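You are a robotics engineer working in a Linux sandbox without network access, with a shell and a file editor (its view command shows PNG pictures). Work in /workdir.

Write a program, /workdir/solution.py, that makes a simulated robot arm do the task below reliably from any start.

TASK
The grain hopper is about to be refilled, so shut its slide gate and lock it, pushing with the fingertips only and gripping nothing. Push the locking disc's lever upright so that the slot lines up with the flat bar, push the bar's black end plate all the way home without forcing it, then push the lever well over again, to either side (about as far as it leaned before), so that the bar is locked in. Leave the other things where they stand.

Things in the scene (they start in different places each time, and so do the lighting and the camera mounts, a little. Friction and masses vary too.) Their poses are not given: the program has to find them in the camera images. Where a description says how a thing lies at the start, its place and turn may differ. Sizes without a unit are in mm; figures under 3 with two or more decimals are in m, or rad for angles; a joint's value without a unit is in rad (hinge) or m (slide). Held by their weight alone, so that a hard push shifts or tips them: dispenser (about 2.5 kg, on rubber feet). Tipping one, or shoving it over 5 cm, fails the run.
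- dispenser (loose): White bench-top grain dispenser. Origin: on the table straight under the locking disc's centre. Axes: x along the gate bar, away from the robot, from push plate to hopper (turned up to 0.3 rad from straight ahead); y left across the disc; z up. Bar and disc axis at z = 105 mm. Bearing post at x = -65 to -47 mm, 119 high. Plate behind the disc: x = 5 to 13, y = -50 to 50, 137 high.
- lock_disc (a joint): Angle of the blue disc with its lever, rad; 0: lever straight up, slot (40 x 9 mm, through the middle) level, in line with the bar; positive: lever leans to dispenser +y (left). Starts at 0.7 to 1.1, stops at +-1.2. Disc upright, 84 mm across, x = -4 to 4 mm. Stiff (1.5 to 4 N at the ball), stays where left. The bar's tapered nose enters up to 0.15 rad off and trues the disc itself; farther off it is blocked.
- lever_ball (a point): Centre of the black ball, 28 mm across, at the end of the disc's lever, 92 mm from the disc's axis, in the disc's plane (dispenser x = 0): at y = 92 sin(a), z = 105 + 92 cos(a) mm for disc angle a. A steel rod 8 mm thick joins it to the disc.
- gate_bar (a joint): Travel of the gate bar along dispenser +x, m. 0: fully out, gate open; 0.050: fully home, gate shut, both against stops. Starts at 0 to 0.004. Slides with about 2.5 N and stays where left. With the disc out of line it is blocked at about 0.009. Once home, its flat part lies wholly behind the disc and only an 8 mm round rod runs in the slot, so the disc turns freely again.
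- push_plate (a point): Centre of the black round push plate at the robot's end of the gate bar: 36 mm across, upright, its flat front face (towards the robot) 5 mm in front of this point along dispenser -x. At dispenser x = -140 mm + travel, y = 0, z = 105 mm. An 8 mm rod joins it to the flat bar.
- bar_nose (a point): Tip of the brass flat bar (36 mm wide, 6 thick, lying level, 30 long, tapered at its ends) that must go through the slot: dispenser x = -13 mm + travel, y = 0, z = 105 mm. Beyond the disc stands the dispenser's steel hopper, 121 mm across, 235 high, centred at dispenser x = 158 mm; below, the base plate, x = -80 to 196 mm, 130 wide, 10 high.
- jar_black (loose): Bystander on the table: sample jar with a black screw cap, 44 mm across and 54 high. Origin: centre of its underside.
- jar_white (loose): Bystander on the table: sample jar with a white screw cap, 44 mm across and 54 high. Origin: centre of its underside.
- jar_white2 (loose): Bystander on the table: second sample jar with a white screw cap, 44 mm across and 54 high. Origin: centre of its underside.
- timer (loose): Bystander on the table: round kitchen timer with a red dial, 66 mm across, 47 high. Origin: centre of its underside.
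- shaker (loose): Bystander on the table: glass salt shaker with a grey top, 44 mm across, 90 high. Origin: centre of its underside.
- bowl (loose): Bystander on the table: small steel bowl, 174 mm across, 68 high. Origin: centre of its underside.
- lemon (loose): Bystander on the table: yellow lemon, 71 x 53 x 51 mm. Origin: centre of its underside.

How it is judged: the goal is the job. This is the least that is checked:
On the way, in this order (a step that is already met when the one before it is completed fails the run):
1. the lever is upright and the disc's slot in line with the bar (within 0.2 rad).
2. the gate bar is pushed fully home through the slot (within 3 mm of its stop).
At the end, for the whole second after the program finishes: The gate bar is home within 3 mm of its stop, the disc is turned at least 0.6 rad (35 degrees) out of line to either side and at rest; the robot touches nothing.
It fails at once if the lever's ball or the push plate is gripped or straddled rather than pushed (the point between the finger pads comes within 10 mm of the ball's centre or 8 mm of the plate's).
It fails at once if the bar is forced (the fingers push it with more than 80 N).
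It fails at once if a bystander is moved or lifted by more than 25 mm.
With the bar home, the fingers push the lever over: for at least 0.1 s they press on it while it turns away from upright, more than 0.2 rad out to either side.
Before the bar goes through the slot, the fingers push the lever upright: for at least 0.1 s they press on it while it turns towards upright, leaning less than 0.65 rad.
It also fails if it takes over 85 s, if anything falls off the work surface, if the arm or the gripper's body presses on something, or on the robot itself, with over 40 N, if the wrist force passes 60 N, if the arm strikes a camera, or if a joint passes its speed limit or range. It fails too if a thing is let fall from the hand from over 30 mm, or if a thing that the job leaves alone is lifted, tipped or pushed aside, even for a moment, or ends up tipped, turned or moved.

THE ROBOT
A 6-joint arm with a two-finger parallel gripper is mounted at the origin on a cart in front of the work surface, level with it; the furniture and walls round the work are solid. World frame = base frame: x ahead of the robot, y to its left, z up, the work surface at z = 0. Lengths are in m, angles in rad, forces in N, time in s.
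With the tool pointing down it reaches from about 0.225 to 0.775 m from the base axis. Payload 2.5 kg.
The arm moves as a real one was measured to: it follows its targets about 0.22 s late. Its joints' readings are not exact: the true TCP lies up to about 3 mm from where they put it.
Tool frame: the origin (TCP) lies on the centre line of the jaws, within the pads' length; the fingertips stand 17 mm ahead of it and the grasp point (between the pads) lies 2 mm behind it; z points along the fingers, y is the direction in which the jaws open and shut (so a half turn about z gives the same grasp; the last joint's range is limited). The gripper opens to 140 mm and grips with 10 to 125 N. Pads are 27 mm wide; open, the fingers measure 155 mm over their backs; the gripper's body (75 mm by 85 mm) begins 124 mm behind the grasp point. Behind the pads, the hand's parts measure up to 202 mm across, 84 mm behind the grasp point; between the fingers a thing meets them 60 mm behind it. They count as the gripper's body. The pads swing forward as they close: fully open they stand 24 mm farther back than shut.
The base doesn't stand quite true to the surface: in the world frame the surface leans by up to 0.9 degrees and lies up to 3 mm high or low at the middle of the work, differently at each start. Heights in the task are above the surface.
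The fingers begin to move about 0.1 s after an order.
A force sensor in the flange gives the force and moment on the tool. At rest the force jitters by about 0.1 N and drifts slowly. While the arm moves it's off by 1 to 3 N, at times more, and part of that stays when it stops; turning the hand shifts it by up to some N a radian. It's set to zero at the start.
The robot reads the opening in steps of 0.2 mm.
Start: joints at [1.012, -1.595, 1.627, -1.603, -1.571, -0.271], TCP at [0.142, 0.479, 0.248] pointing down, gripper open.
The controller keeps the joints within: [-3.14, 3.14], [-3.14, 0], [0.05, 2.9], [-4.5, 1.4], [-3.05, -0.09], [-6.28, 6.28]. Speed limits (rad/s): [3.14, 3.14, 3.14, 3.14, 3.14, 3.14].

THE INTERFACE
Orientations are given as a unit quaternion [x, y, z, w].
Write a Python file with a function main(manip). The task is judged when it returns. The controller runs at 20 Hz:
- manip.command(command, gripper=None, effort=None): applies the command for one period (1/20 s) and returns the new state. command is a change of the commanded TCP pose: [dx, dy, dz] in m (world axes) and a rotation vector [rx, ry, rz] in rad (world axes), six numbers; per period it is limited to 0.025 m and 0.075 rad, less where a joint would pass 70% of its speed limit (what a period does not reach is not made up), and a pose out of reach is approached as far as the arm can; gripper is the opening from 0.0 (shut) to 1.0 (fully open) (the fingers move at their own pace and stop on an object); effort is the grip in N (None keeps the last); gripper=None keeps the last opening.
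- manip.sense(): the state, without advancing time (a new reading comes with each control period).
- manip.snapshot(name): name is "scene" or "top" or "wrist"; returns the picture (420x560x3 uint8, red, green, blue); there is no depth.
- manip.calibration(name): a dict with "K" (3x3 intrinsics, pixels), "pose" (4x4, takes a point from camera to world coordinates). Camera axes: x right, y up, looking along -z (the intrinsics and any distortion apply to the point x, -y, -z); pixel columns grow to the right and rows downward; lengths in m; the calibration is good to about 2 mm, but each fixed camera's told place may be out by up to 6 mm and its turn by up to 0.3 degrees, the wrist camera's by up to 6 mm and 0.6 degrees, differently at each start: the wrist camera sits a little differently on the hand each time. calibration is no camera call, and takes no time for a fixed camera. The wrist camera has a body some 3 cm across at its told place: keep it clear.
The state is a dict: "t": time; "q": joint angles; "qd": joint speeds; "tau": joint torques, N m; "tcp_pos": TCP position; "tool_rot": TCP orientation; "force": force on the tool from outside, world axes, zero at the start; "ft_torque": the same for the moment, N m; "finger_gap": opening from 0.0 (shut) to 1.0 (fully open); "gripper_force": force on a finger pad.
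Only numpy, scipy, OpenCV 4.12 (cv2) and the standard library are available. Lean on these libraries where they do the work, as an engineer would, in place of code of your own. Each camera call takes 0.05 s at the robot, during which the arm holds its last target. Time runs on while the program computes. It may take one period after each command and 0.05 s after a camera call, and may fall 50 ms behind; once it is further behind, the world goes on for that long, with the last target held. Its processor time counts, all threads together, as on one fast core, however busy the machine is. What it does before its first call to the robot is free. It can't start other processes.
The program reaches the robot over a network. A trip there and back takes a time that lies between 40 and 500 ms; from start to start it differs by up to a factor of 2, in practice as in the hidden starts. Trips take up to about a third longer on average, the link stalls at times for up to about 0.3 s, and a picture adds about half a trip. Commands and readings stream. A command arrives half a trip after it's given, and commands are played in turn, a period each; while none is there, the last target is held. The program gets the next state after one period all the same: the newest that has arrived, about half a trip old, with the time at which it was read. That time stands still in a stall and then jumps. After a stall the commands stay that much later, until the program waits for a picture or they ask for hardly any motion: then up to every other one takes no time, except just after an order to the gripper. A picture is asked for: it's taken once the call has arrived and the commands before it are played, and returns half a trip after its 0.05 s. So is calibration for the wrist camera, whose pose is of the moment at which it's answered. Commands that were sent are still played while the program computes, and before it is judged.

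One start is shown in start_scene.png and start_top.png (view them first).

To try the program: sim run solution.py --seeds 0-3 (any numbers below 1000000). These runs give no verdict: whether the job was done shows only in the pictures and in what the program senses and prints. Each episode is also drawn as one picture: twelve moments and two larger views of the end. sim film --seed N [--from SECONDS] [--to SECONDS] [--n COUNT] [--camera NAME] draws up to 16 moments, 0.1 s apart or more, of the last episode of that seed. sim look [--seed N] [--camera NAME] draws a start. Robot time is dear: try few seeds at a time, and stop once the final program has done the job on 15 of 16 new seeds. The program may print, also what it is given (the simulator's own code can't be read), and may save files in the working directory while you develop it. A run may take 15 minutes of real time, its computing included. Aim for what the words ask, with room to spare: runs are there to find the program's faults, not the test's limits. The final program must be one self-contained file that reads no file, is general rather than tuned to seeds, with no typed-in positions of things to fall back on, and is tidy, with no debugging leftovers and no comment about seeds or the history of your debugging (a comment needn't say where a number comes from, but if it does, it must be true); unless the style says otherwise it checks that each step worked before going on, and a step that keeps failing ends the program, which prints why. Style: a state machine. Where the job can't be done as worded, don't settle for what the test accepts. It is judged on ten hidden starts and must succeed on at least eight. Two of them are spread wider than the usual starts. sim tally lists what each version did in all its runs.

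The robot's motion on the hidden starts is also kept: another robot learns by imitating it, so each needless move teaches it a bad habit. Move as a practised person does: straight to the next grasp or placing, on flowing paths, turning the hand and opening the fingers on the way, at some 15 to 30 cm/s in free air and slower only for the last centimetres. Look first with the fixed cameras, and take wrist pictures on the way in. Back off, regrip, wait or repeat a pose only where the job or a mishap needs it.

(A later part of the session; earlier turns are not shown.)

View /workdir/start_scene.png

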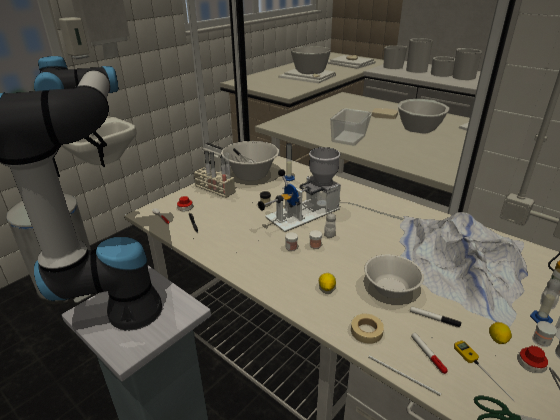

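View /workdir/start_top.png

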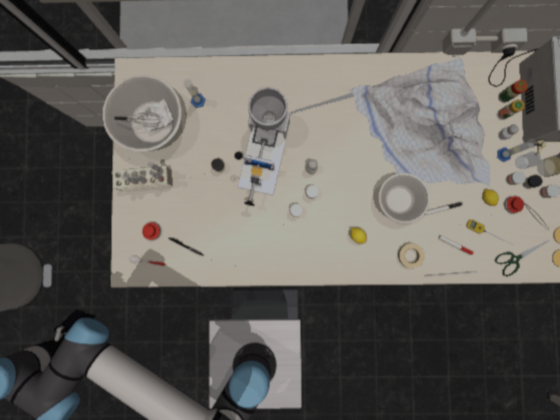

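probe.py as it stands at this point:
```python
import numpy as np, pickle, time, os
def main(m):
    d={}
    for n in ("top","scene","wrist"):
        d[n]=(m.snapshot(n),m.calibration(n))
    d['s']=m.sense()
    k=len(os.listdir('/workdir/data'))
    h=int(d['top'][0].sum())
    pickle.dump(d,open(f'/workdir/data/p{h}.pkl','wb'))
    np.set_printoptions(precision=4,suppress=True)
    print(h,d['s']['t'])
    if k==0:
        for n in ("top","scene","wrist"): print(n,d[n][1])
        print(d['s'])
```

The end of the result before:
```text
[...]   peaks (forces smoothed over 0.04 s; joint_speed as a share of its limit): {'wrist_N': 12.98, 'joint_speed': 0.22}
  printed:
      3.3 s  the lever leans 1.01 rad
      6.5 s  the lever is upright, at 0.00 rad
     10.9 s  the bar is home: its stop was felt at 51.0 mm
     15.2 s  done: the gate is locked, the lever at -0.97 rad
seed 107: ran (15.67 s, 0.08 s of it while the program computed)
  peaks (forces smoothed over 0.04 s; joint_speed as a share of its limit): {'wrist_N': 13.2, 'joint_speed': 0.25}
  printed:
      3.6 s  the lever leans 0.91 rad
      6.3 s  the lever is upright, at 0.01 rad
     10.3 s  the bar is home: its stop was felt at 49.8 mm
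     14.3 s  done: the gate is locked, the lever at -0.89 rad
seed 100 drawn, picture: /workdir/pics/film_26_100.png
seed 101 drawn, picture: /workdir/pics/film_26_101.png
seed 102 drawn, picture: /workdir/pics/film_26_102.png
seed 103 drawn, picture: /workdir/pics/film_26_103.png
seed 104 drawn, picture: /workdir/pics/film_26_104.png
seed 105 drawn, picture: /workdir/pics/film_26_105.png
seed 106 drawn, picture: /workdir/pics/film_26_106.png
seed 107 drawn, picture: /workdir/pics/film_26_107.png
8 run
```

```bash
cd /workdir; sim run solution.py --seeds 108-115 | grep -v drawn; sim tally; python3 -c "
import cv2,glob,numpy as np
T=[]
for s in range(100,116):
    im=cv2.imread(glob.glob(f'pics/film_*_{s}.png')[0]);T.append(im[760:1000,130:480])
T=[cv2.resize(t,None,fx=1.4,fy=1.4) for t in T]
cv2.imwrite('z.png',np.vstack([np.hstack(T[i:i+4]) for i in range(0,16,4)]))"
```

View /workdir/z.png

```bash
cd /workdir; sed -n '/^# -* motion/,$p' solution.py
```

```text
seed 108: ran (15.12 s, 0.38 s of it while the program computed)
  peaks (forces smoothed over 0.04 s; joint_speed as a share of its limit): {'wrist_N': 14.04, 'joint_speed': 0.21}
  printed:
      3.1 s  the lever leans 0.79 rad
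      5.6 s  the lever is upright, at 0.01 rad
      9.8 s  the bar is home: its stop was felt at 50.3 mm
     13.8 s  done: the gate is locked, the lever at -0.78 rad
seed 109: ran (15.96 s, 0.24 s of it while the program computed)
  peaks (forces smoothed over 0.04 s; joint_speed as a share of its limit): {'wrist_N': 18.46, 'joint_speed': 0.24}
  printed:
      3.2 s  the lever leans 0.96 rad
      6.0 s  the lever is upright, at 0.00 rad
     10.3 s  the bar is home: its stop was felt at 50.4 mm
     14.6 s  done: the gate is locked, the lever at -0.94 rad
seed 110: ran (16.3 s, 0.34 s of it while the program computed)
  peaks (forces smoothed over 0.04 s; joint_speed as a share of its limit): {'wrist_N': 12.23, 'joint_speed': 0.2}
  printed:
      3.5 s  the lever leans 1.07 rad
      6.4 s  the lever is upright, at -0.00 rad
     10.8 s  the bar is home: its stop was felt at 50.8 mm
     15.0 s  done: the gate is locked, the lever at -0.98 rad
seed 111: ran (15.97 s, 0.07 s of it while the program computed)
  peaks (forces smoothed over 0.04 s; joint_speed as a share of its limit): {'wrist_N': 13.35, 'joint_speed': 0.2}
  printed:
      3.6 s  the lever leans 1.04 rad
      6.5 s  the lever is upright, at -0.00 rad
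     10.4 s  the bar is home: its stop was felt at 48.9 mm
     14.6 s  done: the gate is locked, the lever at -0.97 rad
seed 112: ran (14.43 s, 0.39 s of it while the program computed)
  peaks (forces smoothed over 0.04 s; joint_speed as a share of its limit): {'wrist_N': 12.53, 'joint_speed': 0.22}
  printed:
      2.6 s  the lever leans 0.75 rad
      5.0 s  the lever is upright, at 0.01 rad
      9.2 s  the bar is home: its stop was felt at 50.2 mm
     13.1 s  done: the gate is locked, the lever at -0.77 rad
seed 113: ran (15.51 s, 0.53 s of it while the program computed)
  peaks (forces smoothed over 0.04 s; joint_speed as a share of its limit): {'wrist_N': 14.82, 'joint_speed': 0.19}
  printed:
      3.5 s  the lever leans 0.90 rad
      6.2 s  the lever is upright, at -0.00 rad
     10.1 s  the bar is home: its stop was felt at 49.2 mm
     14.2 s  done: the gate is locked, the lever at -0.88 rad
seed 114: ran (15.93 s, 0.55 s of it while the program computed)
  peaks (forces smoothed over 0.04 s; joint_speed as a share of its limit): {'wrist_N': 9.91, 'joint_speed': 0.23}
  printed:
      3.7 s  the lever leans 0.96 rad
      6.5 s  the lever is upright, at 0.01 rad
     10.5 s  the bar is home: its stop was felt at 49.8 mm
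     14.6 s  done: the gate is locked, the lever at -0.93 rad
seed 115: ran (15.21 s, 0.47 s of it while the program computed)
  peaks (forces smoothed over 0.04 s; joint_speed as a share of its limit): {'wrist_N': 12.55, 'joint_speed': 0.21}
  printed:
      0.0 s  the top camera does not show the dispenser
      3.4 s  the lever leans 0.71 rad
      5.8 s  the lever is upright, at 0.01 rad
      9.9 s  the bar is home: its stop was felt at 49.7 mm
     13.9 s  done: the gate is locked, the lever at -0.77 rad
8 run
version 1, probe.py: 12 runs, on seeds 0-11; peak wrist force 0 N, highest fall 0 mm, largest shift of a thing to be left alone 0 mm
version 2, ex.py: 1 runs, on seeds 1; peak wrist force 1 N, highest fall 0 mm, largest shift of a thing to be left alone 0 mm
version 3, dev.py: 1 runs, on seeds 0; peak wrist force 19 N, highest fall 0 mm, largest shift of a thing to be left alone 0 mm
version 4, dev.py: 3 runs, on seeds 0,4,7; peak wrist force 17 N, highest fall 0 mm, largest shift of a thing to be left alone 0 mm
version 5, dev.py: 1 runs, on seeds 2; peak wrist force 13 N, highest fall 0 mm, largest shift of a thing to be left alone 0 mm
version 6, solution.py as it stands: 16 runs, on seeds 100-115; peak wrist force 18 N, highest fall 0 mm, largest shift of a thing to be left alone 0 mm
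```

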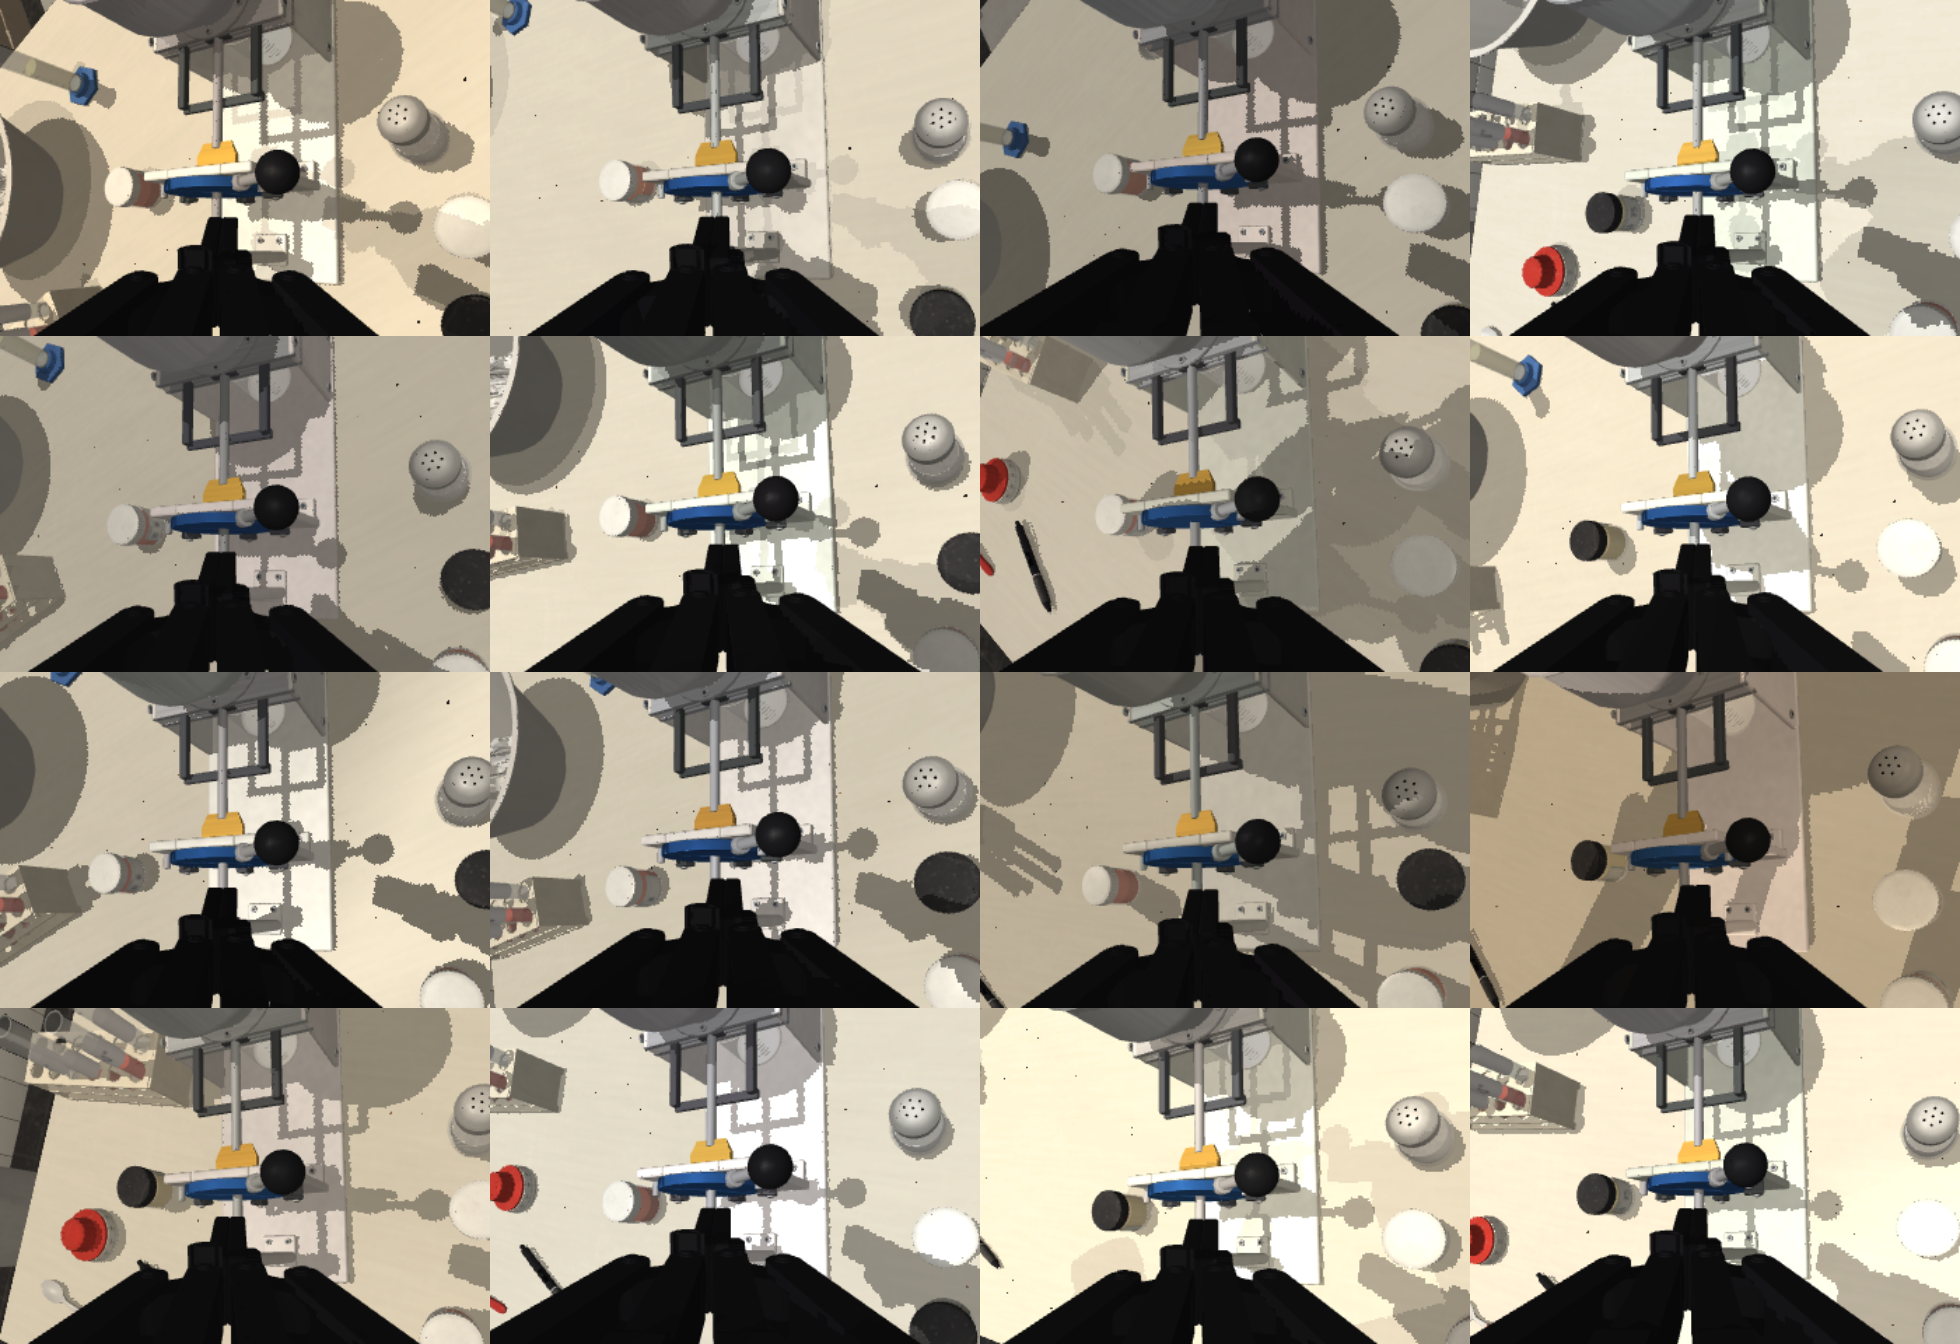

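```text
# --------------------------------------------------------------------- motion

class Path:
    """A fingertip path from the arm's present target, laid out in the dispenser frame."""

    def __init__(self, arm, dispenser):
        self.dispenser = dispenser
        self.start = dispenser.from_world(arm.target[:3])
        self.poses = [arm.target]
        self.times = [0.0]

    def through(self, points, tilts, speeds):
        """Go on through points, each with its hand tilt and speed."""
        for point, tilt, speed in zip(self.dispenser.to_world(points), tilts, speeds):
            self._append(np.r_[point, self.dispenser.yaw, tilt, PITCH], speed)
        return self

    def curve(self, controls, tilt, speeds):
        """Go on along a Bezier curve, turning the hand on the way; speeds span the curve."""
        last = self.poses[-1]
        share = np.linspace(0, 1, 41)[1:]
        corners = np.vstack([last[:3], self.dispenser.to_world(controls)])
        points = BPoly(corners[:, None], [0, 1])(share)
        turn = np.outer(share, np.array([self.dispenser.yaw, tilt, PITCH]) - last[3:])
        profile = np.interp(share, np.linspace(0, 1, len(speeds)), speeds)
        for pose, speed in zip(np.hstack([points, last[3:] + turn]), profile):
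            self._append(pose, speed)
        return self

    def _append(self, pose, speed):
        step = pose - self.poses[-1]
        self.times.append(self.times[-1] + max(np.linalg.norm(step[:3]) / speed,
                                               np.linalg.norm(step[3:]) / TURN_SPEED))
        self.poses.append(pose)

    def samples(self):
        """One pose per control period, with corners and changes of speed blended."""
        margin = len(BLEND) // 2
        clock = np.arange(1 - margin, np.ceil(self.times[-1] / PERIOD) + margin + 1) * PERIOD
        poses = np.column_stack([np.interp(clock, self.times, column)
                                 for column in np.transpose(self.poses)])
        return convolve1d(poses, BLEND, axis=0, mode="nearest")


class Arm:
    """The robot with its fingers shut. Its target is fingertip x, y, z, yaw, tilt and pitch."""

    def __init__(self, manip):
        self.manip = manip
        lens = manip.calibration("wrist")
        self.state = manip.sense()
        tool = tool_pose(self.state)
        self.intrinsics = lens["K"]
        self.camera_mount = np.linalg.inv(tool) @ lens["pose"]
        self.position, self.rotation = tool[:3, 3], Rotation.from_matrix(tool[:3, :3])
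        angles = (self.rotation * Rotation.from_euler("x", -np.pi)).as_euler("ZXY")
        self.target = np.r_[fingertips(self.state), angles * [1, -1, -1]]

    def step(self, target):
        rotation = hand_rotation(*target[3:])
        position = target[:3] - rotation.apply([0, 0, TIP_AHEAD])
        change = np.r_[position - self.position, (rotation * self.rotation.inv()).as_rotvec()]
        self.state = self.manip.command(change, gripper=0.0, effort=GRIP)
        self.target, self.position, self.rotation = target, position, rotation

    def follow(self, path, blocked=None):
        """Run a path to its end, or return False as soon as blocked(state) says so."""
        for target in path.samples():
            self.step(target)
            if blocked and blocked(self.state):
                self.ease_off()
                return False
        return True

    def ease_off(self):
        """Bring the target back to just behind where the lagging arm is."""
        lead = self.target[:3] - fingertips(self.state)
        length = np.linalg.norm(lead) + 1e-9
        lead *= min(length + 0.002, 0.02) / length
        self.step(self.target - np.r_[lead, 0, 0, 0])

    def wrist_picture(self):
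        """Let the arm catch up with its target and take a picture."""
        for _ in range(14):
            if np.linalg.norm(self.target[:3] - fingertips(self.state)) < 0.0025:
                break
            self.step(self.target)
        image = self.manip.snapshot("wrist")
        self.state = self.manip.sense()
        tool = tool_pose(self.state)
        return Picture(image, self.intrinsics, tool @ self.camera_mount, tool)


class ForceRise:
    """How far the force has risen above its recent level, which hides the sensor's drift."""

    def __init__(self, memory):
        self.memory, self.forces = memory, []

    def __call__(self, state):
        self.forces.append(state["force"])
        earlier = self.forces[-self.memory:-3] or self.forces[:1]
        return state["force"] - np.median(earlier, axis=0)


def beside_ball(angle, side, gap=0.0, lift=0.0):
    """Fingertip place for pushing the ball from its left (side 1) or right (side -1).

    gap stands the finger off the ball and lift draws it back along the hand.
    To raise the lever the finger starts further past the ball and rises a
    little faster than it, so that friction helps the ball up its arc.
    """
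    axes = hand_rotation(0.0, TILT_SHARE * angle, PITCH).as_matrix()
    lean = max(side * angle, 0.0)
    overlap = 0.007 + 0.004 * lean + 0.0045 * lean ** 2
    return (ball_centre(angle) - axes[:, 1] * side * (BALL_RADIUS + SHUT_HALF_WIDTH + gap)
            + axes[:, 2] * (overlap - lift))


def viewpoint(angle, side):
    """Fingertip place near the lever from which the wrist camera sees ball and bar."""
    return beside_ball(angle, side, gap=0.012, lift=0.055) - [0.03, 0, 0]


def at_plate(travel):
    """Fingertip place that puts the tips' front edge on the push plate's centre."""
    return (np.array([PLATE_FACE_X + travel, 0, AXIS_Z])
            - PAD_HALF_WIDTH * np.array([np.cos(PITCH), 0, np.sin(PITCH)]))


def is_at_plate(tip):
    """Whether a fingertip place is over at the push plate's end of the dispenser."""
    return tip[0] < at_plate(STROKE + 0.025)[0]


# -------------------------------------------------------------- state machine

class Job:
    """Each state is a method that does its step and returns the next state."""

    def __init__(self, manip):
        self.manip = manip
        self.arm = Arm(manip)
        self.dispenser = None
        self.lock_angle = None
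        self.bar_home = False
        self.side = 1
        self.visits = {}

    def run(self):
        state = self.locate
        while state is not None:
            name = state.__name__
            self.visits[name] = self.visits.get(name, 0) + 1
            if self.visits[name] > MAX_TRIES:
                raise Failure(f"step '{name}' did not work in {MAX_TRIES} tries")
            if self.arm.state["t"] > TIME_LIMIT:
                raise Failure(f"out of time before step '{name}'")
            state = state()

    def report(self, text):
        print(f"{self.arm.state['t']:5.1f} s  {text}")

    def path(self):
        return Path(self.arm, self.dispenser)

    def locate(self):
        """Find the dispenser with the top camera or, failing that, the scene camera."""
        camera = "scene" if self.visits["locate"] == 2 else "top"
        lens = self.manip.calibration(camera)
        picture = Picture(self.manip.snapshot(camera), lens["K"], lens["pose"])
        guess = search_dispenser(picture)
        if guess is not None:
            self.dispenser = Dispenser(*guess)
            if self.dispenser.observe(picture, ["ball", "brass", "plate"], 6, 0.4):
                return self.approach
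        self.report(f"the {camera} camera does not show the dispenser")
        return self.locate

    def approach(self):
        """Fly to the lever, shutting the fingers, and refine the estimate from there."""
        angle = self.dispenser.angle
        retries = self.visits["approach"] - 1
        view = viewpoint(angle, self.side) + np.array([-0.015, 0.01, 0.015]) * retries
        self.arm.follow(self.path().curve([view], TILT_SHARE * angle, [FREE_SPEED]))
        if not self.dispenser.observe(self.arm.wrist_picture(), ["tips", "ball", "brass"], 26, 0.6):
            self.report("the wrist camera does not show the lever and bar where expected")
            return self.approach
        self.lock_angle = -np.clip(self.dispenser.angle, 0.8, 1.0)
        self.report(f"the lever leans {self.dispenser.angle:.2f} rad")
        return self.raise_lever

    def raise_lever(self):
        """Push the lever upright and check it in a wrist picture."""
        if self.push_lever(0.0):
            seen = self.dispenser.observe(self.arm.wrist_picture(), ["ball"], 14, 1.0)
            if seen and abs(self.dispenser.angle) < UPRIGHT_TOLERANCE:
                self.report(f"the lever is upright, at {self.dispenser.angle:.2f} rad")
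                return self.push_bar
        self.report("the lever did not come upright")
        return self.reassess

    def push_bar(self):
        """Swing round to the push plate and push it until the bar's stop is felt."""
        path = self.path()
        front = at_plate(-0.010)
        path.curve([path.start + [-0.03, 0.015 * self.side, 0.005], front + [-0.02, 0, 0.09],
                    front + [-0.03, 0, 0], front], 0.0,
                   [NEAR_SPEED, FREE_SPEED, FREE_SPEED, FREE_SPEED, NEAR_SPEED, BAR_SPEED])
        path.curve([at_plate(STROKE - 0.004)], 0.0, [BAR_SPEED] * 5 + [0.3 * BAR_SPEED])
        path.curve([at_plate(STROKE + HOME_TOLERANCE + 0.003)], 0.0, [CREEP_SPEED])
        ahead = self.dispenser.to_world([1, 0, 0]) - self.dispenser.to_world([0, 0, 0])
        rise = ForceRise(memory=14)

        def travel(state):
            return self.dispenser.from_world(fingertips(state))[0] - at_plate(0.0)[0]

        def blocked(state):
            near_home = travel(state) > STROKE - HOME_TOLERANCE
            return -rise(state) @ ahead > (STOP_FORCE if near_home else JAM_FORCE)

        stopped = not self.arm.follow(path, blocked)
        reached = travel(self.arm.state)
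        self.bar_home = stopped and reached > STROKE - HOME_TOLERANCE
        if self.bar_home:
            self.report(f"the bar is home: its stop was felt at {1000 * reached:.1f} mm")
            return self.lock_lever
        self.report(f"the bar is blocked at {1000 * reached:.1f} mm" if stopped
                    else "the bar's stop was not felt")
        return self.reassess

    def lock_lever(self):
        """Push the lever over, draw back and check it in a wrist picture."""
        if self.push_lever(self.lock_angle):
            self.withdraw()
            seen = self.dispenser.observe(self.arm.wrist_picture(), ["ball"], 14, 1.0)
            if seen and self.is_locked():
                self.report(f"done: the gate is locked, the lever at {self.dispenser.angle:.2f} rad")
                return None
        self.report("the lever did not go over")
        return self.reassess

    def reassess(self):
        """After a mishap: draw back, see how the lever stands and take the job up from there."""
        self.withdraw()
        if not self.dispenser.scan_lever(self.arm.wrist_picture(), shove=0.005):
            self.report("the lever's ball is not in sight")
            return self.reassess
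        self.report(f"the lever stands at {self.dispenser.angle:.2f} rad")
        lean = abs(self.dispenser.angle)
        self.bar_home = self.bar_home and lean > SLOT_PLAY
        if not self.bar_home:
            return self.push_bar if lean < UPRIGHT_TOLERANCE else self.raise_lever
        if self.is_locked():
            self.report("done: the gate is locked")
            return None
        return self.lock_lever

    def is_locked(self):
        return self.dispenser.angle < self.lock_angle + LOCK_TOLERANCE

    def push_lever(self, goal):
        """Come round beside the ball and push it along its arc; False if it jams."""
        angle = self.dispenser.angle
        self.side = 1 if angle > goal else -1
        path = self.path()
        arc = np.linspace(angle + self.side * RUN_UP, goal, 30)
        points = [beside_ball(a, self.side) for a in arc]
        lead_in = beside_ball(arc[0] + self.side * 0.06, self.side, gap=0.004) - [0.025, 0, 0]
        detour = self.way_out(path.start)
        if not detour and self.side * (path.start - ball_centre(angle))[1] < 0:
            detour = [lead_in + [-0.05, 0, 0.04], lead_in + [-0.02, 0.02 * self.side, 0]]
        path.curve(detour + [lead_in, points[0]], TILT_SHARE * arc[0],
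                   [NEAR_SPEED, NEAR_SPEED, NEAR_SPEED, LEVER_SPEED])
        path.through(points, TILT_SHARE * arc,
                     LEVER_SPEED * np.interp(np.linspace(0, 1, len(arc)),
                                             [0, 0.15, 0.3, 0.85, 1], [0.8, 0.7, 1, 1, 0.7]))
        rise = ForceRise(memory=24)

        def jammed(state):
            tip = self.dispenser.from_world(fingertips(state))
            return not is_at_plate(tip) and np.linalg.norm(rise(state)) > JAM_FORCE

        done = self.arm.follow(path, jammed)
        misses = np.linalg.norm(self.dispenser.to_world(points) - self.arm.target[:3], axis=1)
        self.dispenser.pushed(arc[misses.argmin()])
        return done

    def withdraw(self):
        """Draw back from the lever or the plate to the lever's viewpoint."""
        angle = self.dispenser.angle
        path = self.path()
        way_out = self.way_out(path.start) or [beside_ball(angle, self.side, 0.015, 0.015)]
        self.arm.follow(path.curve(way_out + [viewpoint(angle, self.side)],
                                   TILT_SHARE * angle, [NEAR_SPEED]))

    def way_out(self, tip):
        """Curve control points that lift the fingers away from the push plate, if they are there."""
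        if not is_at_plate(tip):
            return []
        return [tip + [-0.025, 0, 0.025], tip + [0, 0.04 * self.side, 0.09]]


def main(manip):
    try:
        Job(manip).run()
    except Failure as failure:
        print(f"Stopped: {failure}")
```

```bash
cd /workdir; f=$(sim look --seed 115 --camera top | awk '{print $2}'); python3 -c "
import cv2,numpy as np,solution as S
im=cv2.imread('$f');p=S.Picture(im[...,::-1].copy(),np.eye(3),np.eye(4));s=np.s_[90:240,150:300]
g=lambda k:cv2.cvtColor((p.maps[k][s]*255).astype(np.uint8),cv2.COLOR_GRAY2BGR)
cv2.imwrite('z.png',cv2.resize(np.hstack([im[s],g('black'),g('brass'),g('blue')]),None,fx=3,fy=3,interpolation=cv2.INTER_NEAREST))"
```

View /workdir/z.png

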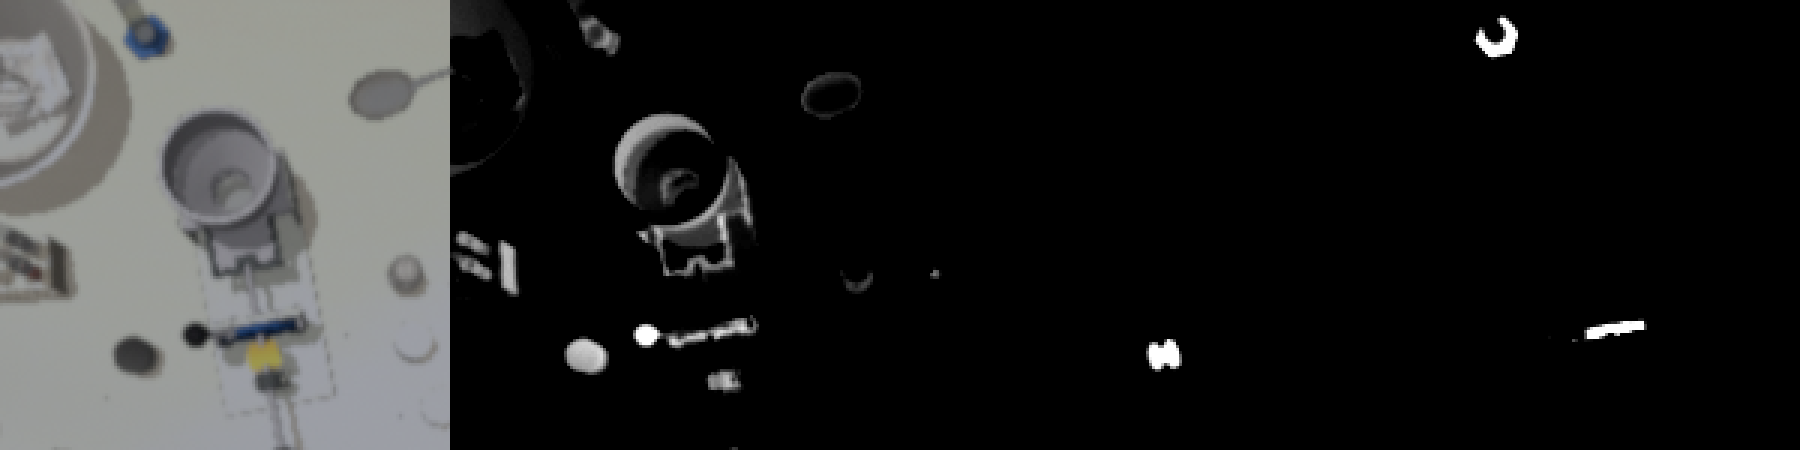

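```bash
cd /workdir; sim run probe.py --seeds 115 >/dev/null; python3 - <<'E'
import pickle,glob,os,numpy as np,solution as S
d=pickle.load(open(max(glob.glob('data/p*'),key=os.path.getmtime),'rb'))
for n in ('top','scene'):
    p=S.Picture(d[n][0],d[n][1]['K'],d[n][1]['pose']);g=S.search_dispenser(p);print(n,g);m=S.Dispenser(*g)
    for r in (6,9):
        for k in ("ball","brass","plate"):
            px,c=m._find(m.mean,p,k,r);print(r,k,(px-m._pixels(m.mean,p,k)).round(1),round(c,2))
    print(m.observe(p,["ball","brass","plate"],6,.4),m.mean[:8].round(3))
E
```

```text
top (np.float64(0.5737165466843093), np.float64(0.050691567215886094), np.float64(0.2400000000000011), np.float64(0.55))
6 ball [-2.9  0.4] 0.74
6 brass [0.  0.6] 0.85
6 plate [-1.2  1.1] 0.26
9 ball [-2.9  0.4] 0.74
9 brass [0.  0.6] 0.85
9 plate [-1.2  1.1] 0.26
False [0.574 0.051 0.    0.    0.    0.24  0.55  0.002]
scene (np.float64(0.5760881317712171), np.float64(0.042841984136472396), np.float64(0.120000000000001), np.float64(0.6500000000000001))
6 ball [-2.2  1.1] 0.7
6 brass [-0.3  0.1] 0.76
6 plate [1.5 1.1] 0.84
9 ball [-2.2  1.1] 0.7
9 brass [-0.3  0.1] 0.76
9 plate [1.5 1.1] 0.84
True [ 0.574  0.044 -0.     0.    -0.001  0.191  0.707  0.002]
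```

```bash
cd /workdir; rm -rf data __pycache__ a.py c.py g.py v.py t1.py t2.py t3.py pl.py ex.py probe.py dev.py mkdev.py inj.txt out.txt z.png z2.png top.png scene.png; ls; sim tally | tail -2
```

```text
pics
solution.py
start_scene.png
start_top.png
version 5, dev.py: 1 runs, on seeds 2; peak wrist force 13 N, highest fall 0 mm, largest shift of a thing to be left alone 0 mm
version 6, solution.py as it stands: 16 runs, on seeds 100-115; peak wrist force 18 N, highest fall 0 mm, largest shift of a thing to be left alone 0 mm
```

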